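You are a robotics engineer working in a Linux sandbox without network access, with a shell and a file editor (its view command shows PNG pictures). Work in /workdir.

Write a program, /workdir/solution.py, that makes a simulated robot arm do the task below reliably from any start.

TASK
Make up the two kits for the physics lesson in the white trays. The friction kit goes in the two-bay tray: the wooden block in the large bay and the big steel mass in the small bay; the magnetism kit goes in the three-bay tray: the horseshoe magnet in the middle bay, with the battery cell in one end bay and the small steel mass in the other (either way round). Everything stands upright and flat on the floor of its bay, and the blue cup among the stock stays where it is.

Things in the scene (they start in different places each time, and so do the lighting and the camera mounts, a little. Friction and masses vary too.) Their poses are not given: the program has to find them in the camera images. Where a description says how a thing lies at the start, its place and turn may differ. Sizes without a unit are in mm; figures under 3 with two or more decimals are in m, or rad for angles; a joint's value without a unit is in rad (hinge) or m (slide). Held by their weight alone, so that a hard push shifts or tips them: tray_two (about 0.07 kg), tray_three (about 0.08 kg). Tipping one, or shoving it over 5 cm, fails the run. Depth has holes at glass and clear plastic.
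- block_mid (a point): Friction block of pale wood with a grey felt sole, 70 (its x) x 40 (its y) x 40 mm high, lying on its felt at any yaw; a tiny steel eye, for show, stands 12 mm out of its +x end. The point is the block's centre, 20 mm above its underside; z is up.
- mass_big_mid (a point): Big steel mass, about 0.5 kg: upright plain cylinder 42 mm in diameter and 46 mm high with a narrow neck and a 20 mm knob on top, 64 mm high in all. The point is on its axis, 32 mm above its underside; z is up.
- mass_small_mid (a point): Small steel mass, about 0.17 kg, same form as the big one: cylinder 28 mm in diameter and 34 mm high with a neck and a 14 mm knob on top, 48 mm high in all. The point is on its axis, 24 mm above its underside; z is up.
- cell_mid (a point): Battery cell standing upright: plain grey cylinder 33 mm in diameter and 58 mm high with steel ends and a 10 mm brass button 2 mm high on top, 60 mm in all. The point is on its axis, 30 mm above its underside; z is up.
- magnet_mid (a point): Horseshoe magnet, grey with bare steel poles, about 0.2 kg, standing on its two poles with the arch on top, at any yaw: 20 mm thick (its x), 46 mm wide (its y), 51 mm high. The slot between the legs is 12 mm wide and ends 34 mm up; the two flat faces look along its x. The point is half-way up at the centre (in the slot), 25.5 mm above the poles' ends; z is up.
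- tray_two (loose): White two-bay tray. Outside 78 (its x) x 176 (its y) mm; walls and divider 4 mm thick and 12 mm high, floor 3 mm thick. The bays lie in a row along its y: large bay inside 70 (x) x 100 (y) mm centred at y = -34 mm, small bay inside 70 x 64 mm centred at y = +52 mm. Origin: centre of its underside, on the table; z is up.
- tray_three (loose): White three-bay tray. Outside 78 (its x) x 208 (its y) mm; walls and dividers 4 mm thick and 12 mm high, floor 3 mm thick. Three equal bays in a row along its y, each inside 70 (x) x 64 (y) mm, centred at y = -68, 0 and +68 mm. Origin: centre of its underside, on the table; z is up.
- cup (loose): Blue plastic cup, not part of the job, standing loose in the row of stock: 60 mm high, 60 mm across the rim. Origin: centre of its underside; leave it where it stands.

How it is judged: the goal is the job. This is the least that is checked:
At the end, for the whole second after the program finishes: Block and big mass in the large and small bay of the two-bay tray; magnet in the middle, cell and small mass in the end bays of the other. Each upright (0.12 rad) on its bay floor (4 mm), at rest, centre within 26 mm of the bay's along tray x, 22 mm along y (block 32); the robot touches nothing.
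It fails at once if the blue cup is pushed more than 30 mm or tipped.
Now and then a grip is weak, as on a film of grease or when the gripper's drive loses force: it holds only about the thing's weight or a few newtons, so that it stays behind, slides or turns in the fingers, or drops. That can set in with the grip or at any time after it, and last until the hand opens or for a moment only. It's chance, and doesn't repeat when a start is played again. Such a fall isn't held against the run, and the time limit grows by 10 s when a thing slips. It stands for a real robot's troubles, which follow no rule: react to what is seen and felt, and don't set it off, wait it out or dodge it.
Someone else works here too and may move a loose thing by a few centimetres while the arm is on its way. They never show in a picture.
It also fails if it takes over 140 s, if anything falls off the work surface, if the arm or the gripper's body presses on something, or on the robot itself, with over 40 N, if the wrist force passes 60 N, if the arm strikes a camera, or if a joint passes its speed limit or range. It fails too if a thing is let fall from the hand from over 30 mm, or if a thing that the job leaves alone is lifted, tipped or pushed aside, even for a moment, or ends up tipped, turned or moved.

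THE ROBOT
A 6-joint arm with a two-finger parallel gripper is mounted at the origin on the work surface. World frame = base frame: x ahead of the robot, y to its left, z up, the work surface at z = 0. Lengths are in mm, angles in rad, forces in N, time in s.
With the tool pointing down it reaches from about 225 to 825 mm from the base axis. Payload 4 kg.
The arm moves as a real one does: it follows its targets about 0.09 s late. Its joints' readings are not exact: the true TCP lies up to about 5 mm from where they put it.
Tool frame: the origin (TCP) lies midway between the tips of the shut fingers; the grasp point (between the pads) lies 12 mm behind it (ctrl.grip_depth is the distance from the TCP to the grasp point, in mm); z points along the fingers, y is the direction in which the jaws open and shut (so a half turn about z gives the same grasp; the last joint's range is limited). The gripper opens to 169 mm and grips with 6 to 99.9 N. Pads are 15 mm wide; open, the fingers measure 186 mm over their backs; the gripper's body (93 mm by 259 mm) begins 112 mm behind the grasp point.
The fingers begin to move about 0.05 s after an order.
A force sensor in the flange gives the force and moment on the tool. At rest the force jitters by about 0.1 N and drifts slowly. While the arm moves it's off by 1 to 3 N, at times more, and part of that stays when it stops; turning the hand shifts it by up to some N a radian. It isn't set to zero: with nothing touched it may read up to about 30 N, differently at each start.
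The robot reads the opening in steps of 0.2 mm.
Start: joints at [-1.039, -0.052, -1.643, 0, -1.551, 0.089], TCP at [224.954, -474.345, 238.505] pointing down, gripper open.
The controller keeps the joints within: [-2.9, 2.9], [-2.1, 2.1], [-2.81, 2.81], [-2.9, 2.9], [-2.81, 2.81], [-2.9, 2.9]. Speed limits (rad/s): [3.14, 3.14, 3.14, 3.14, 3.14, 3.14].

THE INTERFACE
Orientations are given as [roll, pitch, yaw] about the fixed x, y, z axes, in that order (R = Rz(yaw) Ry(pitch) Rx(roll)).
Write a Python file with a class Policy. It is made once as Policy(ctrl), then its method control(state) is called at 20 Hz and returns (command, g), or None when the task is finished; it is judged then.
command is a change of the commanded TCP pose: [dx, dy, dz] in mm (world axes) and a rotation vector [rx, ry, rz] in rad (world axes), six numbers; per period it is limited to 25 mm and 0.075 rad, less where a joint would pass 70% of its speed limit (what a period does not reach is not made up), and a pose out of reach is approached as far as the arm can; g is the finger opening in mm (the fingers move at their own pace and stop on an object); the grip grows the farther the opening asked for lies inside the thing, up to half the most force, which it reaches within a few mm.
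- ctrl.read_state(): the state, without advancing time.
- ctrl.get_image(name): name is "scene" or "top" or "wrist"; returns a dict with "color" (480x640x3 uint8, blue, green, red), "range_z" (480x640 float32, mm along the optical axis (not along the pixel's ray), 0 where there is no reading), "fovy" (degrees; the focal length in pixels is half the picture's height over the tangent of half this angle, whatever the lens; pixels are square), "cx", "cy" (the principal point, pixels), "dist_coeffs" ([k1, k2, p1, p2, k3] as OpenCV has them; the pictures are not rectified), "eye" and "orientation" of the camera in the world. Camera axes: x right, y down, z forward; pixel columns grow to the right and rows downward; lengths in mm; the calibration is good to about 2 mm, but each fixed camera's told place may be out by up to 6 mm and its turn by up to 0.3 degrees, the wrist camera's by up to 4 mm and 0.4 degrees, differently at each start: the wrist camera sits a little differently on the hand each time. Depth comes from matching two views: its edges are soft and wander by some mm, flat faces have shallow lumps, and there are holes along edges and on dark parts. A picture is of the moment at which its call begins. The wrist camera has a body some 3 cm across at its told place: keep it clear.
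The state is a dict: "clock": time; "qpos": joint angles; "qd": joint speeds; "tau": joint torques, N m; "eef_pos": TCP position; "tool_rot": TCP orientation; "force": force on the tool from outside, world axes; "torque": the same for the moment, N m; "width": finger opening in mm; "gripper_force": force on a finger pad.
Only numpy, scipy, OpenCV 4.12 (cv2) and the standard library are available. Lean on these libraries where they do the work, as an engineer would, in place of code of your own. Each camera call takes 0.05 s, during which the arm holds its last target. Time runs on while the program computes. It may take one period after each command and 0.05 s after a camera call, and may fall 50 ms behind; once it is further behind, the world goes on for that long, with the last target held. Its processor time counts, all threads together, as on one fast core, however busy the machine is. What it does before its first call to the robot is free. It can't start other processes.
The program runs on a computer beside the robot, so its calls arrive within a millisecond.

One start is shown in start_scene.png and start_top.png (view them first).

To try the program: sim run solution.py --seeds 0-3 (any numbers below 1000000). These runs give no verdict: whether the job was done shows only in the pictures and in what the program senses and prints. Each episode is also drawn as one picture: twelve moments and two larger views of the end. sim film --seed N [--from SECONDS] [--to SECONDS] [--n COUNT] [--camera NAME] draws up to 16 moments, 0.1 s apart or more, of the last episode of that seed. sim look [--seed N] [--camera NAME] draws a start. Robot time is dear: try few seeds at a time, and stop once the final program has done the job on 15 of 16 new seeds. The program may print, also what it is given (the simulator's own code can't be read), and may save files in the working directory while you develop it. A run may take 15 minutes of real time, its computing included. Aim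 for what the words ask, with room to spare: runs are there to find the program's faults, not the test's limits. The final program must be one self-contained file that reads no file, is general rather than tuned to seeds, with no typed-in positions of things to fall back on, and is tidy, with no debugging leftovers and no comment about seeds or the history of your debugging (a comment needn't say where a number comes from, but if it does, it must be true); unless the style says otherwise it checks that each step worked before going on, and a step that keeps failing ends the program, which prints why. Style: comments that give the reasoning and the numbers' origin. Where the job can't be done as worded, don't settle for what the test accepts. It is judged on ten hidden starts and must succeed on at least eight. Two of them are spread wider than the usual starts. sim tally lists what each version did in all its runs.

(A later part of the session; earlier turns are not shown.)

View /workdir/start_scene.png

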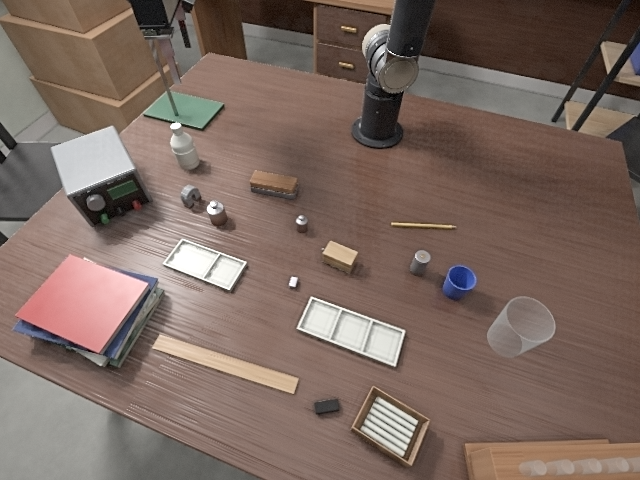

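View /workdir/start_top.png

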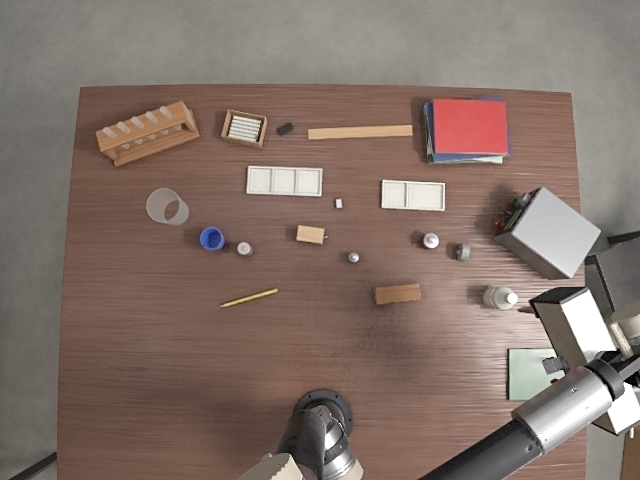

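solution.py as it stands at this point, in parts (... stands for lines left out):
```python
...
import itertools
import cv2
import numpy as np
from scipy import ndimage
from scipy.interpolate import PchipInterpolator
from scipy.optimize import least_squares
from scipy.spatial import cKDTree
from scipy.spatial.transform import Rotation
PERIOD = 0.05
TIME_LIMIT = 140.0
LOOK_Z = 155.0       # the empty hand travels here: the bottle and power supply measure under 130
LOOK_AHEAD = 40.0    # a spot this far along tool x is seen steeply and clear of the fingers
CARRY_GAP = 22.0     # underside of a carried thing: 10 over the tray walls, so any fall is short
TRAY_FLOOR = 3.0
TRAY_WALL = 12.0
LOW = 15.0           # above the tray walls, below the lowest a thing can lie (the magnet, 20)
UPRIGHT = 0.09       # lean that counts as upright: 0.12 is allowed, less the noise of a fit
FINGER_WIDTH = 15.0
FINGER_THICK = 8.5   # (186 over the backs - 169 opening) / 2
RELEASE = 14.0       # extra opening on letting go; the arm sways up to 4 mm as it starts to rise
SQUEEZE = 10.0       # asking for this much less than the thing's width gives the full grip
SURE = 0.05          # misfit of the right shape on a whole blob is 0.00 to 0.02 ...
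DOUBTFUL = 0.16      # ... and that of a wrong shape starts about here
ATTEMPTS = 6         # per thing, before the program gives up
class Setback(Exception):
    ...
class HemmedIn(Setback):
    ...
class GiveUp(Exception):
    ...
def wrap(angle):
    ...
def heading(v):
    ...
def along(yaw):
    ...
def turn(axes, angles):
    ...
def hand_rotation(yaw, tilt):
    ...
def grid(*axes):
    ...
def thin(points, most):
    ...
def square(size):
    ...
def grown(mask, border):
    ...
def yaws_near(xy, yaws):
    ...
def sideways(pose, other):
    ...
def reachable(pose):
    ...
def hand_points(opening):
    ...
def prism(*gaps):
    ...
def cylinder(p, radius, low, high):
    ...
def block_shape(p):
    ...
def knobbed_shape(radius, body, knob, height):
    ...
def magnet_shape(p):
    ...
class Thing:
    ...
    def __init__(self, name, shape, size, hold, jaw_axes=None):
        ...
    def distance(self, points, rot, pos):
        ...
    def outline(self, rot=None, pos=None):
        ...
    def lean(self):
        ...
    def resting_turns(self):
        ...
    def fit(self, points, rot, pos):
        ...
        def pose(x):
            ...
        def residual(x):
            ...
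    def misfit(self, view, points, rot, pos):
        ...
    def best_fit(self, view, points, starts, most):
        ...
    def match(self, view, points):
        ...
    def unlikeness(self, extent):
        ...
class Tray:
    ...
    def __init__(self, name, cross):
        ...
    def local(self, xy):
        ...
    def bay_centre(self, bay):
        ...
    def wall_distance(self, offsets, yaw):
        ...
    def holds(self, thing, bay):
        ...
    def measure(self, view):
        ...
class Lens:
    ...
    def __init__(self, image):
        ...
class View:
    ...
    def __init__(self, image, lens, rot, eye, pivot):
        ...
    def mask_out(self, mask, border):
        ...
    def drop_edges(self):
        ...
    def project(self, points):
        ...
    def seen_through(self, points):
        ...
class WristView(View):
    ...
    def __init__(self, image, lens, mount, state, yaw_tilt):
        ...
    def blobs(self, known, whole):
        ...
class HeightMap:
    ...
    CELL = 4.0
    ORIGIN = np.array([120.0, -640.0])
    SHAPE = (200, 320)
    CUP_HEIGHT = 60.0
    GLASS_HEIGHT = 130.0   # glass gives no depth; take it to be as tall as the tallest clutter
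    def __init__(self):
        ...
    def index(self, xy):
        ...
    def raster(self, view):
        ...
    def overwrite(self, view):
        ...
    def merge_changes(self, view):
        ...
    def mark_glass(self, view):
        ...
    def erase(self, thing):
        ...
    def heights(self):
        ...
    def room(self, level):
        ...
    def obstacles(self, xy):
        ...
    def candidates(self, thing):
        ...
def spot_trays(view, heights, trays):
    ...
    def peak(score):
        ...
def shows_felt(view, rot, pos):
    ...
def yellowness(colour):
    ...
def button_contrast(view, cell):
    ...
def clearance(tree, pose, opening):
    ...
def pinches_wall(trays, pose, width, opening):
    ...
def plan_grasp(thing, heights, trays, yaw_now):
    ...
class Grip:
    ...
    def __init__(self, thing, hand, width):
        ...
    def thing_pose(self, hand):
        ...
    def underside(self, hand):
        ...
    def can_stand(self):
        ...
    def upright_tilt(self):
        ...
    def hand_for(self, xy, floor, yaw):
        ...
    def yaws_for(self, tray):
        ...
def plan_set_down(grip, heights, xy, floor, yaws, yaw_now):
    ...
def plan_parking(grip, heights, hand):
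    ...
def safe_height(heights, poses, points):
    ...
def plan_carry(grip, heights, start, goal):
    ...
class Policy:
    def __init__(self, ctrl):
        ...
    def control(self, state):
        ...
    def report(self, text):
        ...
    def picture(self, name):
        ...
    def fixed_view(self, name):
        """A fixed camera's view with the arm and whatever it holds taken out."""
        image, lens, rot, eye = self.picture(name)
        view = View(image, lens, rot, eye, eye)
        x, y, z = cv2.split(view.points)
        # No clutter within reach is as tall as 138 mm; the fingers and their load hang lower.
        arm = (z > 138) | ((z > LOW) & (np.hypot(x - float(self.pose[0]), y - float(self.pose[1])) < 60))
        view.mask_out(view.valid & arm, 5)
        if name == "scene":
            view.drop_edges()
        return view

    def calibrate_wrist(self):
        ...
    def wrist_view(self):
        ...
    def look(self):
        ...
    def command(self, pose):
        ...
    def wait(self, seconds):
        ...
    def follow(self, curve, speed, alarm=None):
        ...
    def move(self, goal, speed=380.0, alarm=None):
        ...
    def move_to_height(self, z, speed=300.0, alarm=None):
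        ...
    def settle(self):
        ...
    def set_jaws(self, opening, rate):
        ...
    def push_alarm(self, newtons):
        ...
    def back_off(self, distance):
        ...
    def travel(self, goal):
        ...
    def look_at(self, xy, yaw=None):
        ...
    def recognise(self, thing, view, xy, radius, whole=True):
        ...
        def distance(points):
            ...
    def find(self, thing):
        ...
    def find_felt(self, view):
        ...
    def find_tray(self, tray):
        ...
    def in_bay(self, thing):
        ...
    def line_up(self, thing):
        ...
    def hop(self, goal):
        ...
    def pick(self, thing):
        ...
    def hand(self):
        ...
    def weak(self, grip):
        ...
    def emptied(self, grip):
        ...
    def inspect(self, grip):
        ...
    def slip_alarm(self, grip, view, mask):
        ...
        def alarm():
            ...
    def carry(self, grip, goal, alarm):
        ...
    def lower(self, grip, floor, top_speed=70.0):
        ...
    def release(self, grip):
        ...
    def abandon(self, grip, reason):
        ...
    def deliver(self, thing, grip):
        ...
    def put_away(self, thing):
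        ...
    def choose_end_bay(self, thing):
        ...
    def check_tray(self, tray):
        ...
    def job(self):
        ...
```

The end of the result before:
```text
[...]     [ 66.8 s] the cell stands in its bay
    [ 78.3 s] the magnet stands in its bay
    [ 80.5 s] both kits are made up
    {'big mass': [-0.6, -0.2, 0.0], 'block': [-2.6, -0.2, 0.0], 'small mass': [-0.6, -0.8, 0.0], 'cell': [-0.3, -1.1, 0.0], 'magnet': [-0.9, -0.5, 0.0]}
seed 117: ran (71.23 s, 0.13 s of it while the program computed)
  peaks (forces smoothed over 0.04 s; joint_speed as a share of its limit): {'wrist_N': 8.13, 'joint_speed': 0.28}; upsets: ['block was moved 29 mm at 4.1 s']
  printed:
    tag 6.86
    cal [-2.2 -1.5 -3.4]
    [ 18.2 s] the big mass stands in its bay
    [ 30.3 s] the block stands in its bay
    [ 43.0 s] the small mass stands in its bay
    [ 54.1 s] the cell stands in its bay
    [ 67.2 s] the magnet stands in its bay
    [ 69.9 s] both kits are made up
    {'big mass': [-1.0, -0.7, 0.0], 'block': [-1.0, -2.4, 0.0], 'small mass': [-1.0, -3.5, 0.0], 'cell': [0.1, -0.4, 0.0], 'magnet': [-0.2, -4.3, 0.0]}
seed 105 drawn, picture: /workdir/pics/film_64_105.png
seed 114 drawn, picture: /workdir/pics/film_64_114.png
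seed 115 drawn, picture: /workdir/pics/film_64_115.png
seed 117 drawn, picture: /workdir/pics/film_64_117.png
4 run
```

```bash
cd /workdir; sed -n '1,/^class Lens/p' solution.py; awk 'length>115{print FILENAME": "FNR}' solution.py; grep -c . solution.py; grep -n "^def \|^class \|    def " solution.py | awk '{print $2,$3}' | sort | uniq -d
```

```bash
cd /workdir; sed -n '/^class Lens/,/^class Policy/p' solution.py
```

```text
"""Make up the friction kit and the magnetism kit in the two white trays.

The fixed cameras give a rough height map of the table and a first guess at where things are.
Everything the hand acts on is then measured with the wrist camera, by fitting the known shapes to
its depth picture.  Each thing goes round one loop: find it, grip it, carry it, lower it until it
touches, let go, look at the result.  The loop ends only when the thing is seen standing in its
bay, so one that was moved, left behind, dropped or tipped is simply taken up again as it lies.

Units are mm, rad, N and s.  Heights count from the table as the wrist camera last saw it.
A hand pose is (x, y, z, yaw, tilt): the TCP, the heading of the tool's x axis, and the lean of the
hand about its jaw axis, which always stays level.
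"""
import itertools

import cv2
import numpy as np
from scipy import ndimage
from scipy.interpolate import PchipInterpolator
from scipy.optimize import least_squares
from scipy.spatial import cKDTree
from scipy.spatial.transform import Rotation

PERIOD = 0.05
TIME_LIMIT = 140.0
LOOK_Z = 155.0       # the empty hand travels here: the bottle and power supply measure under 130
LOOK_AHEAD = 40.0    # a spot this far along tool x is seen steeply and clear of the fingers
CARRY_GAP = 22.0     # underside of a carried thing: 10 over the tray walls, so any fall is short
TRAY_FLOOR = 3.0
TRAY_WALL = 12.0
LOW = 15.0           # above the tray walls, below the lowest a thing can lie (the magnet, 20)
UPRIGHT = 0.09       # lean that counts as upright: 0.12 is allowed, less the noise of a fit
FINGER_WIDTH = 15.0
FINGER_THICK = 8.5   # (186 over the backs - 169 opening) / 2
RELEASE = 14.0       # extra opening on letting go; the arm sways up to 4 mm as it starts to rise
SQUEEZE = 10.0       # asking for this much less than the thing's width gives the full grip
SURE = 0.05          # misfit of the right shape on a whole blob is 0.00 to 0.02 ...
DOUBTFUL = 0.16      # ... and that of a wrong shape starts about here
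ATTEMPTS = 6         # per thing, before the program gives up


class Setback(Exception):
    """A step did not work; the thing has to be found and taken up again."""


class HemmedIn(Setback):
    """There is no room for the fingers; there may be once other things have gone."""


class GiveUp(Exception):
    """The job cannot be finished."""


# ---------------------------------------------------------------------------------- geometry

def wrap(angle):
    return (angle + np.pi) % (2 * np.pi) - np.pi


def heading(v):
    return np.arctan2(v[1], v[0])


def along(yaw):
    return np.array([np.cos(yaw), np.sin(yaw)])


def turn(axes, angles):
    return Rotation.from_euler(axes, angles).as_matrix()


def hand_rotation(yaw, tilt):
    return turn("xyz", [np.pi, tilt, yaw])


def grid(*axes):
    return np.stack(np.meshgrid(*axes, indexing="ij"), -1).reshape(-1, len(axes))


def thin(points, most):
    return points[::len(points) // most + 1]


def square(size):
    return np.ones((size, size), np.uint8)


def grown(mask, border):
    return cv2.dilate(mask.astype(np.uint8), square(2 * border + 1)) > 0


def yaws_near(xy, yaws):
    """The same headings, unwound about the arm's own heading, as the last joint needs them."""
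    return heading(xy) + wrap(np.asarray(yaws) - heading(xy))


def sideways(pose, other):
    """Roughly how far fingers and load move between two hand poses, height aside."""
    return np.abs(other - pose)[[0, 1, 3, 4]] @ [1, 1, 60, 120]


def reachable(pose):
    """Whether the arm takes this pose well away from full stretch, wrist lock and joint limits.

    The link lengths were fitted to the robot's own joint and TCP readings.  Its 46 mm sideways
    offset is left out; the margins cover that.
    """
    shoulder, upper, fore, hand = 234.4, 406.9, 544.4, 391.4
    rot = hand_rotation(*pose[3:])
    wrist = pose[:3] - hand * rot[:, 2] - [0, 0, shoulder]
    span, radius = np.linalg.norm(wrist), np.hypot(*wrist[:2])
    if radius < 230 or span > 910:
        return False
    pitch = np.arctan2(radius, wrist[2]) + np.arccos(
        np.clip((span**2 + fore**2 - upper**2) / (2 * span * fore), -1, 1))
    local = turn("yz", [pitch, heading(wrist)]).T @ rot @ turn("z", np.pi)
    roll, bend, spin = Rotation.from_matrix(local).as_euler("ZYZ")
    return abs(roll) < 1.4 and 0.5 < bend < 2.4 and abs(spin) < 2.45


def hand_points(opening):
    """Points on the hand's outline in the tool frame; the fingers' sizes above the pads and the
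    body's offset were read from depth pictures of the hand."""
    half = opening / 2
    blade = grid([-FINGER_WIDTH / 2, 0, FINGER_WIDTH / 2], [half, half + FINGER_THICK],
                 np.arange(0, -70, -11))
    shank = grid([-12, 12], [half, half + 14], np.arange(-72, -120, -9))
    body = grid([-62, -31, 0, 31], np.linspace(0, 130, 7), [-123, -160])
    side = np.vstack([blade, shank, body])
    return np.vstack([side, side * [1, -1, 1], [[85, 17, -208]]])   # the last one is the camera


# ---------------------------------------------------------------------------------- shapes

def prism(*gaps):
    """Signed distance to a solid, from the signed distances along its independent axes."""
    gaps = np.stack(gaps)
    return np.sqrt((np.maximum(gaps, 0) ** 2).sum(0)) + np.minimum(gaps.max(0), 0)


def cylinder(p, radius, low, high):
    return prism(np.hypot(p[:, 0], p[:, 1]) - radius, np.maximum(low - p[:, 2], p[:, 2] - high))


def block_shape(p):
    """The box.  Points where the eye could be, at either end, count as lying on it."""
    eye = prism(np.abs(p[:, 0]) - 49, np.hypot(p[:, 1], p[:, 2]) - 9)
    return np.minimum(prism(*(np.abs(p) - [35, 20, 20]).T), np.maximum(eye, 0))


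def knobbed_shape(radius, body, knob, height):
    """A cylinder with a narrower one on top; a neck under a knob hardly shows in depth."""
    half = height / 2
    return lambda p: np.minimum(cylinder(p, radius, -half, body - half),
                                cylinder(p, knob, 0, half))


def magnet_shape(p):
    """Legs and arch run from radius 6 to 23 about a centre 28 above the poles."""
    radius = np.hypot(p[:, 1], np.maximum(p[:, 2] - 2.5, 0))
    return prism(np.abs(p[:, 0]) - 10, np.abs(radius - 14.5) - 8.5, -25.5 - p[:, 2])


class Thing:
    """One item of stock: its shape about its mid point, and the pose it was last seen in."""

    def __init__(self, name, shape, size, hold, jaw_axes=None):
        self.name, self.shape, self.size = name, shape, np.array(size, float)
        self.hold = np.array([0, 0, hold])   # the spot to grip, near the centre of mass
        self.jaw_axes = jaw_axes             # own axes the jaws may shut along; None if round
        self.rot = self.pos = None
        self.tray = self.bay = None
        self.attempts = 0
        points = grid(*(np.linspace(-s / 2, s / 2, 15) for s in self.size))
        depth = shape(points)
        self.core = thin(points[depth < -2], 400)
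        self.skin = points[np.abs(depth) < 0.9]

    def distance(self, points, rot, pos):
        return self.shape((points - pos) @ rot)

    def outline(self, rot=None, pos=None):
        return self.skin @ (self.rot if rot is None else rot).T + (self.pos if pos is None else pos)

    @property
    def lean(self):
        return np.arccos(np.clip(self.rot[2, 2], -1, 1))

    def resting_turns(self):
        """Ways it can lie on the table, upright first; a block looks the same on any long face."""
        on_edge = [turn("x", np.pi / 2)] if self.shape is magnet_shape else []
        return [np.eye(3), turn("y", np.pi / 2)] + on_edge

    def fit(self, points, rot, pos):
        """Refine a pose on depth points.  A weak pull to the start fixes what they leave open."""
        points = thin(points, 350)

        def pose(x):
            return Rotation.from_rotvec(x[3:] / 30).as_matrix() @ rot, pos + x[:3]

        def residual(x):
            return np.r_[self.distance(points, *pose(x)), 0.25 * x]

        return pose(least_squares(residual, np.zeros(6), loss="cauchy", f_scale=1.5,
                                  x_scale=5.0, max_nfev=15, ftol=2e-3).x)

    def misfit(self, view, points, rot, pos):
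        """Share of the points off the surface plus share of the solid the camera sees through."""
        stray = np.mean(np.abs(self.distance(points, rot, pos)) > 2.5)
        underside = self.outline(rot, pos)[:, 2].min()
        return stray + view.seen_through(self.core @ rot.T + pos) + max(0, -underside - 3) / 10

    def best_fit(self, view, points, starts, most):
        """Refine the most promising few starts; returns (misfit, rot, pos)."""
        sample = thin(points, 120)
        starts = sorted(starts, key=lambda s: np.minimum(abs(self.distance(sample, *s)), 6).mean())
        fits = [self.fit(points, *start) for start in starts[:most]]
        misfit, rot, pos = min(((self.misfit(view, points, *f), *f) for f in fits), key=lambda f: f[0])
        # Seen from above, a small top fixes the lean only to 0.08 rad: prefer plumb if that fits too.
        if rot[2, 2] > np.cos(0.15):
            plumb, pivot = turn("z", heading(rot[:, 0])), points.mean(0)
            moved = pivot + plumb @ rot.T @ (pos - pivot)
            plumb_misfit = self.misfit(view, points, plumb, moved)
            if plumb_misfit < misfit + 0.015:
                return plumb_misfit, plumb, moved
        return misfit, rot, pos

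    def match(self, view, points):
        """Best pose for a blob: as last seen or upright if that fits, else any way it can lie."""
        top = np.percentile(points[:, 2], 98)
        centre, _, _ = cv2.minAreaRect(points[points[:, 2] > top / 2, :2].astype(np.float32))
        best = (np.inf, None, None)
        if self.pos is not None and np.linalg.norm(self.pos[:2] - centre) < 15:
            best = self.best_fit(view, points, [(self.rot, self.pos)], 1)
        for index, rest in enumerate(self.resting_turns()):
            half = (self.skin @ rest[2]).max()
            if best[0] < SURE or not -7 < top - 2 * half < (22 if index else 14):
                continue
            yaws = np.arange(16 if index or self.jaw_axes else 1) * np.pi / 8
            starts = [(turn("z", yaw) @ rest, np.r_[centre, top - half]) for yaw in yaws]
            best = min(best, self.best_fit(view, points, starts, 4 if index else 1),
                       key=lambda f: f[0])
        if best[1] is None:
            return best
        floating = self.outline(*best[1:])[:, 2].min() - TRAY_FLOOR - 2
        return best[0] + max(0, floating) / 100, best[1], best[2]

    def unlikeness(self, extent):
        """How far a blob's (length, width, height) is from this thing's, upright preferred."""
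        costs = []
        for index, rest in enumerate(self.resting_turns()):
            x, y, z = np.abs(rest) @ self.size
            costs.append(np.abs(extent - [max(x, y), min(x, y), z]) @ [0.6, 0.6, 1] + 8 * (index > 0))
        return min(costs)


class Tray:
    """A tray as its wall centre lines: long walls at x = +-37, cross walls at the given y."""

    def __init__(self, name, cross):
        self.name, self.cross = name, np.array(cross, float)
        self.half = self.cross[-1] + 2
        self.xy = self.yaw = None
        self.flip_known = np.allclose(self.cross, -self.cross[::-1])

    def local(self, xy):
        return (xy - self.xy) @ turn("z", self.yaw)[:2, :2]

    def bay_centre(self, bay):
        return self.xy + self.cross[bay:bay + 2].mean() * along(self.yaw + np.pi / 2)

    def wall_distance(self, offsets, yaw):
        x, y = (offsets @ turn("z", yaw)[:2, :2]).T
        x = np.abs(x) - 37
        to_long = np.hypot(x, np.maximum(np.abs(y) - self.cross[-1], 0))
        return np.minimum(to_long, np.hypot(np.maximum(x, 0), np.abs(y[:, None] - self.cross).min(1)))

    def holds(self, thing, bay):
        """Whether the thing stands upright on the floor of the bay, inside its walls."""
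        outline = thing.outline()
        x, y = self.local(outline[:, :2]).T
        slack = 1.0   # a thing that touches a wall may be measured just inside it
        off_centre = np.abs(self.local(thing.pos[:2]) - self.local(self.bay_centre(bay)))
        return (thing.lean < UPRIGHT and abs(thing.pos[2] - thing.size[2] / 2 - TRAY_FLOOR) < 3.5
                and (off_centre < [19, 15]).all()   # 7 mm inside what is allowed
                and np.abs(x).max() < 35 + slack and y.min() > self.cross[bay] + 2 - slack
                and y.max() < self.cross[bay + 1] - 2 + slack)

    def measure(self, view):
        """Update the pose from the walls in a wrist view; returns whether they were found.

        The search covers 60 mm and 0.4 rad, as someone may have moved the tray.  Floor seen where
        a wall should be counts against a pose, which keeps it from locking on one bay off.
        """
        cell, reach, margin = 2.0, 56, 30
        points = view.points[view.valid]
        index = np.rint((points[:, :2] - self.xy) / cell).astype(int) + reach + margin
        size = 2 * (reach + margin) + 1
        inside = ((index >= 0) & (index < size)).all(1)
        points, index = points[inside], index[inside]
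        wall = (points[:, 2] > 7.5) & (points[:, 2] < LOW)
        evidence = np.zeros((size, size), np.float32)
        evidence[tuple(index[points[:, 2] < 5.5].T)] = -1
        evidence[tuple(index[wall].T)] = 1
        evidence[tuple(index[points[:, 2] >= LOW].T)] = 0

        offsets = grid(*[np.arange(-reach, reach + 1) * cell] * 2)
        straight = (self.wall_distance(offsets, 0) < 1.5).reshape(2 * reach + 1, -1).astype(np.float32)
        # Where the view leaves the place open, the last known one wins.
        drift = 0.3 * np.hypot(*np.ogrid[-margin:margin + 1, -margin:margin + 1])
        yaws = self.yaw + np.linspace(-0.4, 0.4, 21)
        best = (0, None, None, None)
        for yaw in yaws if self.flip_known else np.r_[yaws, yaws + np.pi]:
            spin = cv2.getRotationMatrix2D((reach, reach), np.degrees(yaw), 1)
            template = cv2.warpAffine(straight, spin, straight.shape)
            _, score, _, (j, i) = cv2.minMaxLoc(cv2.matchTemplate(evidence, template, cv2.TM_CCORR) - drift)
            if score > best[0]:
                seen = (np.abs(evidence[i:i + len(template), j:j + len(template)]) * template).sum()
                best = (score, seen, self.xy + (np.array([i, j]) - margin) * cell, yaw)
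        score, seen, xy, yaw = best
        if score < 70 or score < 0.6 * seen:   # two sides of a bay, and 80 % of what is seen agrees
            return False
        walls = points[wall, :2]
        walls = thin(walls[self.wall_distance(walls - xy, yaw) < 5], 600)
        x = least_squares(lambda x: np.r_[self.wall_distance(walls - xy - x[:2], yaw + x[2] / 80), 0.3 * x],
                          np.zeros(3), loss="soft_l1", f_scale=2.0, max_nfev=10).x
        self.xy, self.yaw, self.flip_known = xy + x[:2], yaw + x[2] / 80, True
        return True


# ---------------------------------------------------------------------------------- seeing

class Lens:
1138
def __init__(self,
```

```text
class Lens:
    """Pixel rays and projection of one camera."""

    def __init__(self, image):
        self.focal = 240 / np.tan(np.radians(image["fovy"]) / 2)
        self.matrix = np.array([[self.focal, 0, image["cx"]], [0, self.focal, image["cy"]], [0, 0, 1]])
        self.distortion = np.asarray(image["dist_coeffs"], float)
        self.rays = np.ones((480, 640, 3), np.float32)
        pixels = grid(np.arange(480.0), np.arange(640.0))[:, None, ::-1].astype(np.float32)
        self.rays[..., :2] = cv2.undistortPoints(pixels, self.matrix, self.distortion).reshape(480, 640, 2)


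class View:
    """One picture as points, levelled so that the table is z = 0."""

    def __init__(self, image, lens, rot, eye, pivot):
        """The table's apparent slope comes from a small error in the camera's told turn; it is
        undone by turning about the pivot, the point whose place is known best."""
        self.lens, self.color = lens, image["color"]
        self.depth = cv2.medianBlur(image["range_z"], 3)
        self.valid = self.depth > 0
        self.fringe = np.zeros_like(self.valid)    # near the hand, where depth is smeared
        local = lens.rays * self.depth[..., None]
        sample = local[::8, ::8][self.valid[::8, ::8]] @ rot.T + eye
        design = np.c_[sample[:, :2] - pivot[:2], np.ones(len(sample))]
        plane = np.zeros(3)
        noise = max(1.5, eye[2] / 250)   # the table scatters by 0.9 mm from the wrist, 3 from the top
        for band in (20, 3 * noise, 1.5 * noise, noise, noise):
            table = np.abs(sample[:, 2] - design @ plane) < band
            plane = np.linalg.lstsq(design[table], sample[table, 2], rcond=None)[0]
        level = Rotation.from_rotvec([-plane[1], plane[0], 0]).as_matrix()
        self.table_z = plane[2]
        self.rot, self.eye = level @ rot, level @ (eye - pivot) + pivot - [0, 0, self.table_z]
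        self.points = cv2.transform(local, np.c_[self.rot, self.eye])

    def mask_out(self, mask, border):
        self.valid &= ~grown(mask, border)
        self.fringe |= grown(mask, border + 3)

    def drop_edges(self):
        """Depth smears across a step, leaving points in mid-air; drop the steepest pixels."""
        nearest = cv2.erode(np.where(self.depth > 0, self.depth, np.float32(1e4)), square(3))
        self.valid &= cv2.dilate(self.depth, square(3)) - nearest < 9 * self.depth / self.lens.focal

    def project(self, points):
        """Rows, columns and depths of points; those outside the picture land on its border."""
        local = (points - self.eye) @ self.rot
        x, y = (local[:, :2] / local[:, 2:]).T
        scale = self.lens.focal * (1 + self.lens.distortion[0] * np.minimum(x * x + y * y, 1.5))
        rows = np.clip(np.rint(y * scale + self.lens.matrix[1, 2]), 0, 479).astype(int)
        cols = np.clip(np.rint(x * scale + self.lens.matrix[0, 2]), 0, 639).astype(int)
        return rows, cols, local[:, 2]

    def seen_through(self, points):
        rows, cols, depth = self.project(points)
        seen = self.valid[rows, cols]
        return np.sum(seen & (self.depth[rows, cols] > depth + 2)) / max(seen.sum(), 1)


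class WristView(View):
    """The wrist camera's view, with the hand taken out."""

    def __init__(self, image, lens, mount, state, yaw_tilt):
        mount_rot, mount_pos = mount
        tool, tcp = turn("xyz", state["tool_rot"]), np.array(state["eef_pos"])
        super().__init__(image, lens, tool @ mount_rot, tcp + tool @ mount_pos, tcp)
        self.hand = np.r_[tcp - [0, 0, self.table_z], yaw_tilt]
        x, y, z = cv2.split(cv2.transform(lens.rays * self.depth[..., None], np.c_[mount_rot, mount_pos]))
        beyond_pad = np.abs(y) - state["width"] / 2
        self.between_jaws = (beyond_pad < 0) & (np.abs(x) < 50) & (z < 50)
        self.cut_off = grown(self.valid & (z < -135), 6)   # the hand's body and the picture's border
        self.cut_off[:2] = self.cut_off[:, :2] = self.cut_off[:, -2:] = True
        fingers = (np.abs(x) < 15) & (beyond_pad > -1.5) & (beyond_pad < 16) & (z < 4)
        self.mask_out(self.valid & (fingers | (z < -100)), 2)
        self.drop_edges()

    def blobs(self, known, whole):
        """Point sets that stand off the table, less the known things: (blobs, pieces of blobs).

        Dropped edge pixels part a mass's knob from its body; growing the mask rejoins them.  That
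        also joins things that touch, which the pieces keep apart.  With `whole`, whatever runs out
        of sight is left out: part of the board eraser would pass for the block.
        """
        mask = self.valid & (self.points[..., 2] > LOW)
        for thing in known:
            mask[mask] = thing.distance(self.points[mask], thing.rot, thing.pos) > 4
        labels, _ = ndimage.label(grown(mask, 2))
        blobs, pieces = [], []
        for label, box in enumerate(ndimage.find_objects(labels), 1):
            blob = mask[box] & (labels[box] == label)
            split, _ = ndimage.label(blob)
            sizes = np.bincount(split[blob])
            large = np.flatnonzero((sizes > 400) & (sizes < 0.8 * blob.sum()))
            for found, part in [(blobs, blob)] + [(pieces, split == k) for k in large]:
                if part.sum() > 120 and not (whole and np.sum(part & self.cut_off[box]) > 25):
                    found.append(self.points[box][part].astype(float))
        return blobs, pieces


class HeightMap:
    """Heights over the part of the table the arm works on."""

    CELL = 4.0
    ORIGIN = np.array([120.0, -640.0])
    SHAPE = (200, 320)
    CUP_HEIGHT = 60.0
    GLASS_HEIGHT = 130.0   # glass gives no depth; take it to be as tall as the tallest clutter

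    def __init__(self):
        self.solid = np.zeros(self.SHAPE, np.float32)
        self.glass = np.zeros(self.SHAPE, np.uint8)
        self.xy = (grid(*map(np.arange, self.SHAPE)) * self.CELL + self.ORIGIN).reshape(*self.SHAPE, 2)

    def index(self, xy):
        cells = np.rint((xy - self.ORIGIN) / self.CELL).astype(int)
        return tuple(np.clip(cells[..., k], 0, self.SHAPE[k] - 1) for k in (0, 1))

    def raster(self, view):
        """Highest point in each cell, -inf where the view shows nothing."""
        usable = view.valid & ~view.fringe
        points = view.points[usable]
        seen = np.full(self.solid.size, -np.inf, np.float32)
        np.maximum.at(seen, np.ravel_multi_index(self.index(points[:, :2]), self.SHAPE), points[:, 2])
        seen = seen.reshape(self.SHAPE)
        # The cup's thin, overhanging rim hardly shows in depth: make all that is deep blue a solid
        # of the cup's height, one cell wider.
        blue, green, red = view.color[usable].T.astype(np.float32)
        cup = np.zeros(self.SHAPE, bool)
        cup[self.index(points[(blue > 1.5 * np.maximum(red, green) + 10) & (points[:, 2] > LOW), :2])] = True
        cup = grown(cup, 1)
        seen[cup] = np.maximum(seen[cup], self.CUP_HEIGHT)
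        seen[[0, -1]] = seen[:, [0, -1]] = -np.inf   # what lies outside was piled on the border
        return seen

    def overwrite(self, view):
        seen = self.raster(view)
        self.solid = np.where(np.isfinite(seen), seen, self.solid)

    def merge_changes(self, view):
        """Take from a fixed camera only what differs by more than its 12 mm or so of error."""
        seen = self.raster(view)
        added = (seen > cv2.dilate(self.solid, square(7)) + 12) & (seen > LOW)
        added = cv2.morphologyEx(added.astype(np.uint8), cv2.MORPH_OPEN, square(2)) > 0
        bare = cv2.dilate(np.where(np.isfinite(seen), seen, np.float32(np.inf)), square(7)) < LOW
        self.solid = np.where(added | (bare & (self.solid > LOW)), seen, self.solid)

    def mark_glass(self, view):
        """Large holes in the top view's depth are glass; their rays meet the table at its foot."""
        holes = cv2.morphologyEx((view.depth == 0).astype(np.uint8), cv2.MORPH_OPEN, square(7))
        labels, count = ndimage.label(cv2.morphologyEx(holes, cv2.MORPH_CLOSE, square(9)))
        for label in range(1, count + 1):
            rays = view.lens.rays[labels == label] @ view.rot.T
            if 250 < len(rays) < 5000:
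                feet = view.eye[:2] - rays[:, :2] * view.eye[2] / rays[:, 2:]
                cells = np.stack(self.index(feet)[::-1], -1).astype(np.int32)
                cv2.fillConvexPoly(self.glass, cv2.convexHull(cells), 1)

    def erase(self, thing):
        """Forget a thing that is about to be moved, and the blurred fringe round it."""
        mask = np.zeros(self.SHAPE, np.uint8)
        mask[self.index(thing.outline()[:, :2])] = 1
        self.solid[grown(mask, 2) & (self.solid > LOW)] = 0

    @property
    def heights(self):
        return np.maximum(self.solid, self.glass * np.float32(self.GLASS_HEIGHT))

    def room(self, level):
        """Distance from each cell to the nearest one that is higher than the level."""
        free = (self.heights <= level).astype(np.uint8)
        return cv2.distanceTransform(free, cv2.DIST_L2, 5) * self.CELL

    def obstacles(self, xy):
        """Search tree of everything within the hand's span of a spot, filled down to the table."""
        heights = self.heights
        near = (heights > 7.5) & (np.linalg.norm(self.xy - xy, axis=-1) < 230)
        heights[(heights > TRAY_WALL) & (heights <= LOW)] = TRAY_WALL   # the rest is noise on a wall
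        tops = np.c_[self.xy[near], heights[near]]
        layers = [tops[tops[:, 2] > drop] - [0, 0, drop] for drop in range(0, 130, 8)]
        return cKDTree(np.vstack(layers + [[[0, 0, -1e3]]]), balanced_tree=False, compact_nodes=False)

    def candidates(self, thing):
        """Places of blobs about the thing's size, likeliest first."""
        # Cells set to exactly the cup's height are the cup, which would merge with close neighbours.
        labels, count = ndimage.label((self.solid > LOW + 2) & (self.solid != self.CUP_HEIGHT))
        found = []
        for label in range(1, count + 1):
            cells = labels == label
            if 12 < cells.sum() < 450:
                centre, sides, _ = cv2.minAreaRect(self.xy[cells].astype(np.float32))
                extent = np.r_[sorted(sides, reverse=True), np.percentile(self.solid[cells], 93)]
                found.append((thing.unlikeness(extent), np.array(centre)))
        return [xy for cost, xy in sorted(found, key=lambda f: f[0])
                if cost < 70 and reachable(np.r_[xy, LOOK_Z, heading(xy), 0])]


def spot_trays(view, heights, trays):
    """First guess at both trays: low white rectangles of the right length in the top view."""
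    rows, cols, _ = view.project(np.c_[heights.xy.reshape(-1, 2), np.full(heights.solid.size, 8.0)])
    white = np.log(view.color.min(2)[rows, cols] + np.float32(20)).reshape(heights.SHAPE)
    white[heights.heights > 22] = np.median(white)
    reach = 32
    offsets = grid(*[np.arange(-reach, reach + 1) * heights.CELL] * 2)
    padded = cv2.copyMakeBorder(white, *[reach] * 4, cv2.BORDER_REPLICATE)
    yaws = np.linspace(-np.pi / 2, np.pi / 2, 24, endpoint=False)
    scores = []
    for tray in trays:
        maps = []
        for yaw in yaws:
            gap = (np.abs(offsets @ turn("z", yaw)[:2, :2]) - [39, tray.half]).max(1)
            inside, rim = gap < 0, (gap > 0) & (gap < 14)
            template = (inside / inside.sum() - rim / rim.sum()).reshape(2 * reach + 1, -1)
            maps.append(cv2.matchTemplate(padded, template.astype(np.float32), cv2.TM_CCORR))
        scores.append(np.array(maps))

    def peak(score):
        k, i, j = np.unravel_index(score.argmax(), score.shape)
        return score[k, i, j], heights.xy[i, j], yaws[k]

    # Either template also answers to the other tray, so settle both together.
    options = []
    for first in (0, 1):
        one = peak(scores[first])
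        other = peak(scores[1 - first] * (np.linalg.norm(heights.xy - one[1], axis=-1) > 75))
        options.append((other, one) if first else (one, other))
    for tray, (_, xy, yaw) in zip(trays, max(options, key=lambda pair: pair[0][0] + pair[1][0])):
        tray.xy, tray.yaw = xy, yaw


def shows_felt(view, rot, pos):
    """Whether the block's underside, in this pose, looks grey.  Glare on wood is paler than felt."""
    points = grid(np.linspace(-26, 26, 20), np.linspace(-12, 12, 9), [-20]) @ rot.T + pos
    rows, cols, depth = view.project(points)
    seen = (np.abs(view.depth[rows, cols] - depth) < 8) & (view.points[rows, cols, 2] > LOW)
    if seen.sum() < 30:
        return False
    colour = np.median(view.color[rows[seen], cols[seen]], 0)
    return yellowness(colour) < 0.05 and colour.max() < 220   # measured: felt about 0, wood from 0.08


def yellowness(colour):
    blue, green, red = np.asarray(colour, float).T
    return (red + green - 2 * blue) / (red + green + 2 * blue + 20)


def button_contrast(view, cell):
    """How much yellower the middle of the end taken for the cell's top is than the ring round it.

    The comparison is needed because the steel end of a lying cell mirrors the brown table.
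    """
    disc = grid(*[np.linspace(-12, 12, 25)] * 2)
    radius = np.linalg.norm(disc, axis=1)
    rows, cols, _ = view.project(np.c_[disc, np.full(len(disc), 29.0)] @ cell.rot.T + cell.pos)
    yellow = yellowness(view.color[rows, cols])
    return np.percentile(yellow[radius < 5], 65) - np.median(yellow[(radius > 8) & (radius < 12)])


# ---------------------------------------------------------------------------------- planning

def clearance(tree, pose, opening):
    """Least distance from the hand to the surroundings, and a cost for all its near passes."""
    points = hand_points(opening) @ hand_rotation(*pose[3:]).T + pose[:3]
    gaps = np.minimum(tree.query(points, distance_upper_bound=30)[0], 30)
    return min(gaps.min(), points[:, 2].min()), np.exp(-gaps / 5).sum()


def pinches_wall(trays, pose, width, opening):
    """Whether the shutting fingers would catch a tray wall, and so lift or tip the tray."""
    tips = grid([-FINGER_WIDTH / 2, 0, FINGER_WIDTH / 2],
                np.linspace(width / 2, opening / 2 + FINGER_THICK, 6), [0, -5])
    tips = np.vstack([tips, tips * [1, -1, 1]]) @ hand_rotation(*pose[3:]).T + pose[:3]
    low = tips[tips[:, 2] < TRAY_WALL + 2.5, :2]
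    # Half a wall's thickness, and 3 mm for the error in the tray's place.
    return any((tray.wall_distance(low - tray.xy, tray.yaw) < 5).any() for tray in trays)


def plan_grasp(thing, heights, trays, yaw_now):
    """The hand pose, thing width and opening with the most room, or None.

    A thing that has fallen over is gripped with the hand leaning part of the way towards its top,
    so that leaning the hand the other way stands it up.
    """
    up = thing.rot[:, 2]
    if thing.jaw_axes:
        ways = [(heading(thing.rot[:, axis]) + side, thing.size[axis], 10.0 * rank)
                for rank, axis in enumerate(thing.jaw_axes) if abs(thing.rot[2, axis]) < 0.6
                for side in (np.pi / 2, -np.pi / 2)]
    elif thing.lean < 2 * UPRIGHT:
        ways = [(yaw_now + k * np.pi / 12, thing.size[0], 0.0) for k in range(24)]
    else:
        # With the camera on the side of its top, the end face shows best and the body is slimmest.
        ways = [(heading(up), thing.size[0], 0.0), (heading(up) + np.pi, thing.size[0], 2.0)]
        if abs(up[2]) < 0.2:   # if its sides cannot be reached, lift it out by its ends
            ways += [(heading(up) + side, thing.size[2], 40.0) for side in (np.pi / 2, -np.pi / 2)]
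    tree = heights.obstacles(thing.pos[:2])
    best = (np.inf, None)
    for yaw, width, dislike in ways:
        by_ends = width == thing.size[2] and not thing.jaw_axes
        hold = thing.pos if by_ends else thing.pos + thing.rot @ thing.hold
        yaw = yaws_near(hold, yaw)
        lean = 0.0 if by_ends else np.arctan2(up[:2] @ along(yaw), up[2])
        tilts = [(0.0, 0.0)]
        if abs(lean) > 0.6:   # straight down is the last resort: it takes one more grip
            tilts = [(np.sign(lean) * min(abs(lean) / 2 + extra, 0.95), rank)
                     for rank, extra in enumerate((0, -0.2, 0.15))] + [(0.0, 25.0)]
        for tilt, bother in tilts:
            for shallow, depth in enumerate((7, 4, 1, -2)):   # tips this far past the spot to grip
                pose = np.r_[hold + depth * hand_rotation(yaw, tilt)[:, 2], yaw, tilt]
                for tight, play in enumerate((20, 10)):
                    cost = (dislike + bother + 3 * shallow + 4 * tight
                            + 0.5 * abs(yaw - yaw_now) + 0.5 * abs(yaw - heading(hold)))
                    if cost > best[0] or pinches_wall(trays, pose, width, width + play):
                        continue
                    gap, crowding = clearance(tree, pose, width + play)
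                    if gap > 2.5 and cost + crowding < best[0] and reachable(pose):
                        best = (cost + crowding, (pose, width, width + play))
    return best[1]


class Grip:
    """How a thing sits in the hand: its pose in the tool frame, and its width between the pads."""

    def __init__(self, thing, hand, width):
        rot = hand_rotation(*hand[3:])
        self.thing, self.width = thing, width
        self.rot, self.pos = rot.T @ thing.rot, rot.T @ (thing.pos - hand[:3])

    def thing_pose(self, hand):
        rot = hand_rotation(*hand[3:])
        return rot @ self.rot, hand[:3] + rot @ self.pos

    def underside(self, hand):
        return self.thing.outline(*self.thing_pose(hand))[:, 2].min()

    @property
    def can_stand(self):
        """Whether a hand tilt of up to 1.1 rad stands it up; beyond that the body nears the table."""
        return -self.rot[2, 2] > np.cos(1.1)

    @property
    def upright_tilt(self):
        """The hand tilt that stands the thing up; a lean within the fit's noise is left alone.
        One that cannot be stood up in one go is laid on its side first."""
        tilt = -np.arctan2(self.rot[0, 2], -self.rot[2, 2])
        if abs(self.rot[1, 2]) > 0.8:   # held by its ends: no tilt helps
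            return 0.0
        if not self.can_stand:
            return tilt - np.sign(tilt) * np.pi / 2 * np.round(abs(tilt) / (np.pi / 2))
        return tilt if abs(tilt) > 0.06 else 0.0

    def hand_for(self, xy, floor, yaw):
        """The hand pose that sets the thing down at a spot."""
        hand = np.array([0, 0, 0, yaw, self.upright_tilt])
        hand[:3] = np.r_[xy - self.thing_pose(hand)[1][:2], floor - self.underside(hand)]
        return hand

    def yaws_for(self, tray):
        """Hand headings that square the thing with a tray; the block only fits lengthwise."""
        if not self.thing.jaw_axes:
            return tray.yaw + np.arange(12) * np.pi / 6
        own = heading((hand_rotation(0, self.upright_tilt) @ self.rot)[:, 0])
        quarters = (1, 3) if self.thing.shape is block_shape else (0, 1, 2, 3)
        return tray.yaw - own + np.array(quarters) * np.pi / 2


def plan_set_down(grip, heights, xy, floor, yaws, yaw_now):
    """The hand pose with the most room for setting the thing down at a spot, or None."""
    tree, best = heights.obstacles(xy), (np.inf, None)
    for yaw in yaws_near(xy, yaws):
        pose = grip.hand_for(xy, floor, yaw)
        gap, crowding = clearance(tree, pose, grip.width + RELEASE)
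        cost = crowding + 1.5 * abs(yaw - yaw_now) + abs(yaw - heading(xy))
        if gap > 2.5 and cost < best[0] and reachable(pose):
            best = (cost, pose)
    return best[1]


def plan_parking(grip, heights, hand):
    """The nearest bare patch of table where the thing can be put down, or None."""
    rot, pos = grip.thing_pose(hand)
    room = heights.room(7.5)
    if grip.can_stand and room[heights.index(grip.thing.outline(rot, pos)[:, :2])].min() > 0:
        pose = plan_set_down(grip, heights, pos[:2], 0.0, [hand[3]], hand[3])
        if pose is not None:
            return pose
    top = heading(hand_rotation(0, grip.upright_tilt) @ grip.rot[:, 2])
    # The next grip needs room too, and more of it beside tall things if the hand has to lean.
    half = grip.thing.size.max() / 2
    roomy = (room > half + 18) & (heights.room(LOW + 1) > half + (25 if grip.can_stand else 55))
    spots = heights.xy[::4, ::4][roomy[::4, ::4]]
    spots = spots[(np.abs(np.linalg.norm(spots, axis=1) - 510) < 200) & (np.abs(spots[:, 1]) < 400)]
    for xy in spots[np.argsort(np.linalg.norm(spots - pos[:2], axis=1))][:150:10]:
        # One that stays lying is laid across the arm's heading, where the hand can lean both ways.
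        yaws = (hand[3] + np.arange(12) * np.pi / 6 if grip.can_stand
                else heading(xy) - top + np.array([-1, 1]) * np.pi / 2)
        pose = plan_set_down(grip, heights, xy, 0.0, yaws, hand[3])
        if pose is not None:
            return pose
    return None


def safe_height(heights, poses, points):
    """The TCP height at which these points of the hand pass 10 mm over everything under the poses."""
    tall = cv2.dilate(heights.heights, square(5))
    height = 0.0
    for pose in poses:
        offsets = points @ hand_rotation(*pose[3:]).T
        height = max(height, (tall[heights.index(offsets[:, :2] + pose[:2])] - offsets[:, 2]).max())
    return height + 10


def plan_carry(grip, heights, start, goal):
    """A curve from start to goal: its middle control point, and heights along it for the underside.

    Going round things at a low height is preferred to going over them: a thing that slips then
    falls a short way, mostly stays upright, and does not land on anything.
    """
    u = np.linspace(0, 1, 31)[:, None]
    mids = (start[:2] + goal[:2]) / 2 + grid(*[np.linspace(-300, 300, 13)] * 2)
    curves = (1 - u) ** 2 * start[:2] + 2 * u * (1 - u) * mids[:, None] + u**2 * goal[:2]
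    hand = hand_points(grip.width)
    load = np.vstack([grip.thing.outline(grip.rot, grip.pos), hand[hand[:, 2] > -70]])
    load = cv2.convexHull((load @ hand_rotation(0, goal[4]).T)[:, :2].astype(np.float32))[:, 0]
    load = np.vstack([load, (load + np.roll(load, 1, 0)) / 2, [[0, 0]]])
    yaws = start[3] + u[:, 0] * (goal[3] - start[3])
    swept = heights.index(curves[:, :, None] + np.einsum("uij,pj->upi", turn("z", yaws)[:, :2, :2], load))
    room = heights.room(LOW + 1)[swept].min(2)
    # Close neighbours at the two ends cannot be avoided; elsewhere ask for 20 mm, to cover the
    # fixed cameras' error, or else go over the top.
    steps = np.linalg.norm(np.diff(curves, axis=1), axis=2)
    run = np.c_[np.zeros(len(mids)), steps.cumsum(1)]
    need = np.minimum(6 + 0.2 * np.minimum(run, run[:, -1:] - run), 20)
    tops = cv2.dilate(heights.heights, square(11))[swept].max(2)
    gap = np.where(room >= need, CARRY_GAP, np.maximum(CARRY_GAP, tops + 15))
    # Be up 20 mm before an obstacle, climbing and sinking at 45 degrees.
    apart = np.abs(run[:, :, None] - run[:, None, :])
    gap = (gap[:, None, :] - np.maximum(apart - 20, 0)).max(2)
    over_walls = (heights.room(7.5)[swept].min(2) < 1)[:, 1:]
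    risk = 2 * np.clip(1 - room[:, 1:] / 55, 0, 1) + 0.7 * over_walls + (gap[:, 1:] - CARRY_GAP) / 15
    radius = np.linalg.norm(curves, axis=2)
    outside = (radius.min(1) < min(290, radius[0, 0], radius[0, -1]) - 1) | (radius.max(1) > 810)
    best = np.argmin((steps * (1 + risk)).sum(1) + 4 * gap.max(1) + 1e5 * outside)
    return mids[best], gap[best]


# ---------------------------------------------------------------------------------- the program

class Policy:
```

```bash
cd /workdir; sed -i 's/# No clutter within reach is as tall as 138 mm; the fingers and their load hang lower./# The clutter among the stock is under 130 mm, so what is taller is the arm; its fingers hang lower./' solution.py; sim run solution.py --seeds 5000-5007
```

```text
seed 5000: ran (75.15 s, 0.15 s of it while the program computed)
  peaks (forces smoothed over 0.04 s; joint_speed as a share of its limit): {'wrist_N': 6.25, 'joint_speed': 0.3}; upsets: ['block was moved 32 mm at 1.5 s']
  printed:
    [ 17.1 s] the big mass stands in its bay
    [ 29.7 s] the block stands in its bay
    [ 42.1 s] the small mass stands in its bay
    [ 55.4 s] the cell stands in its bay
    [ 71.6 s] the magnet stands in its bay
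    [ 73.8 s] both kits are made up
seed 5001: ran (82.63 s, 0.18 s of it while the program computed)
  peaks (forces smoothed over 0.04 s; joint_speed as a share of its limit): {'wrist_N': 8.0, 'joint_speed': 0.33}
  printed:
    [ 17.9 s] the big mass stands in its bay
    [ 31.1 s] the block stands in its bay
    [ 42.8 s] the small mass stands in its bay
    [ 58.2 s] the cell stands in its bay
    [ 66.0 s] magnet: the grip does not hold it up
    [ 79.0 s] the magnet stands in its bay
    [ 81.3 s] both kits are made up
seed 5002: ran (73.31 s, 0.11 s of it while the program computed)
  peaks (forces smoothed over 0.04 s; joint_speed as a share of its limit): {'wrist_N': 7.09, 'joint_speed': 0.42}; upsets: ['block was moved 31 mm at 4.0 s']
  printed:
    [ 17.3 s] the big mass stands in its bay
    [ 32.5 s] the block stands in its bay
    [ 45.7 s] the small mass stands in its bay
    [ 58.5 s] the cell stands in its bay
    [ 69.8 s] the magnet stands in its bay
    [ 72.0 s] both kits are made up
seed 5003: ran (78.15 s, 0.35 s of it while the program computed)
  peaks (forces smoothed over 0.04 s; joint_speed as a share of its limit): {'wrist_N': 7.27, 'joint_speed': 0.46}; upsets: ['block was moved 25 mm at 3.4 s']
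  printed:
    [ 17.1 s] the big mass stands in its bay
    [ 29.5 s] the block stands in its bay
    [ 36.9 s] small mass: the grip does not hold it up
    [ 47.9 s] the small mass stands in its bay
    [ 59.5 s] the cell stands in its bay
    [ 73.2 s] the magnet stands in its bay
    [ 76.7 s] both kits are made up
seed 5004: ran (69.31 s, 0.16 s of it while the program computed)
  peaks (forces smoothed over 0.04 s; joint_speed as a share of its limit): {'wrist_N': 8.35, 'joint_speed': 0.28}
  printed:
    [ 17.5 s] the big mass stands in its bay
    [ 29.3 s] the block stands in its bay
    [ 41.3 s] the small mass stands in its bay
    [ 54.3 s] the cell stands in its bay
    [ 65.6 s] the magnet stands in its bay
    [ 68.0 s] both kits are made up
seed 5005: ran (89.47 s, 0.22 s of it while the program computed)
  peaks (forces smoothed over 0.04 s; joint_speed as a share of its limit): {'wrist_N': 8.34, 'joint_speed': 0.38}
  printed:
    [ 20.9 s] the big mass stands in its bay
    [ 34.7 s] the block stands in its bay
    [ 42.7 s] small mass: the grip does not hold it up
    [ 55.0 s] the small mass stands in its bay
    [ 69.8 s] the cell stands in its bay
    [ 85.6 s] the magnet stands in its bay
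    [ 88.1 s] both kits are made up
seed 5006: ran (67.85 s, 0.1 s of it while the program computed)
  peaks (forces smoothed over 0.04 s; joint_speed as a share of its limit): {'wrist_N': 6.78, 'joint_speed': 0.32}
  printed:
    [ 15.1 s] the big mass stands in its bay
    [ 26.6 s] the block stands in its bay
    [ 39.8 s] the small mass stands in its bay
    [ 53.2 s] the cell stands in its bay
    [ 64.5 s] the magnet stands in its bay
    [ 66.5 s] both kits are made up
seed 5007: ran (80.5 s, 0.15 s of it while the program computed)
  peaks (forces smoothed over 0.04 s; joint_speed as a share of its limit): {'wrist_N': 7.15, 'joint_speed': 0.3}
  printed:
    [ 15.3 s] the big mass stands in its bay
    [ 22.8 s] block: the grip does not hold it up
    [ 34.4 s] the block stands in its bay
    [ 47.0 s] the small mass stands in its bay
    [ 61.7 s] the cell stands in its bay
    [ 76.8 s] the magnet stands in its bay
    [ 79.2 s] both kits are made up
seed 5000 drawn, picture: /workdir/pics/film_72_5000.png
seed 5001 drawn, picture: /workdir/pics/film_72_5001.png
seed 5002 drawn, picture: /workdir/pics/film_72_5002.png
seed 5003 drawn, picture: /workdir/pics/film_72_5003.png
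seed 5004 drawn, picture: /workdir/pics/film_72_5004.png
seed 5005 drawn, picture: /workdir/pics/film_72_5005.png
seed 5006 drawn, picture: /workdir/pics/film_72_5006.png
seed 5007 drawn, picture: /workdir/pics/film_72_5007.png
8 run
```

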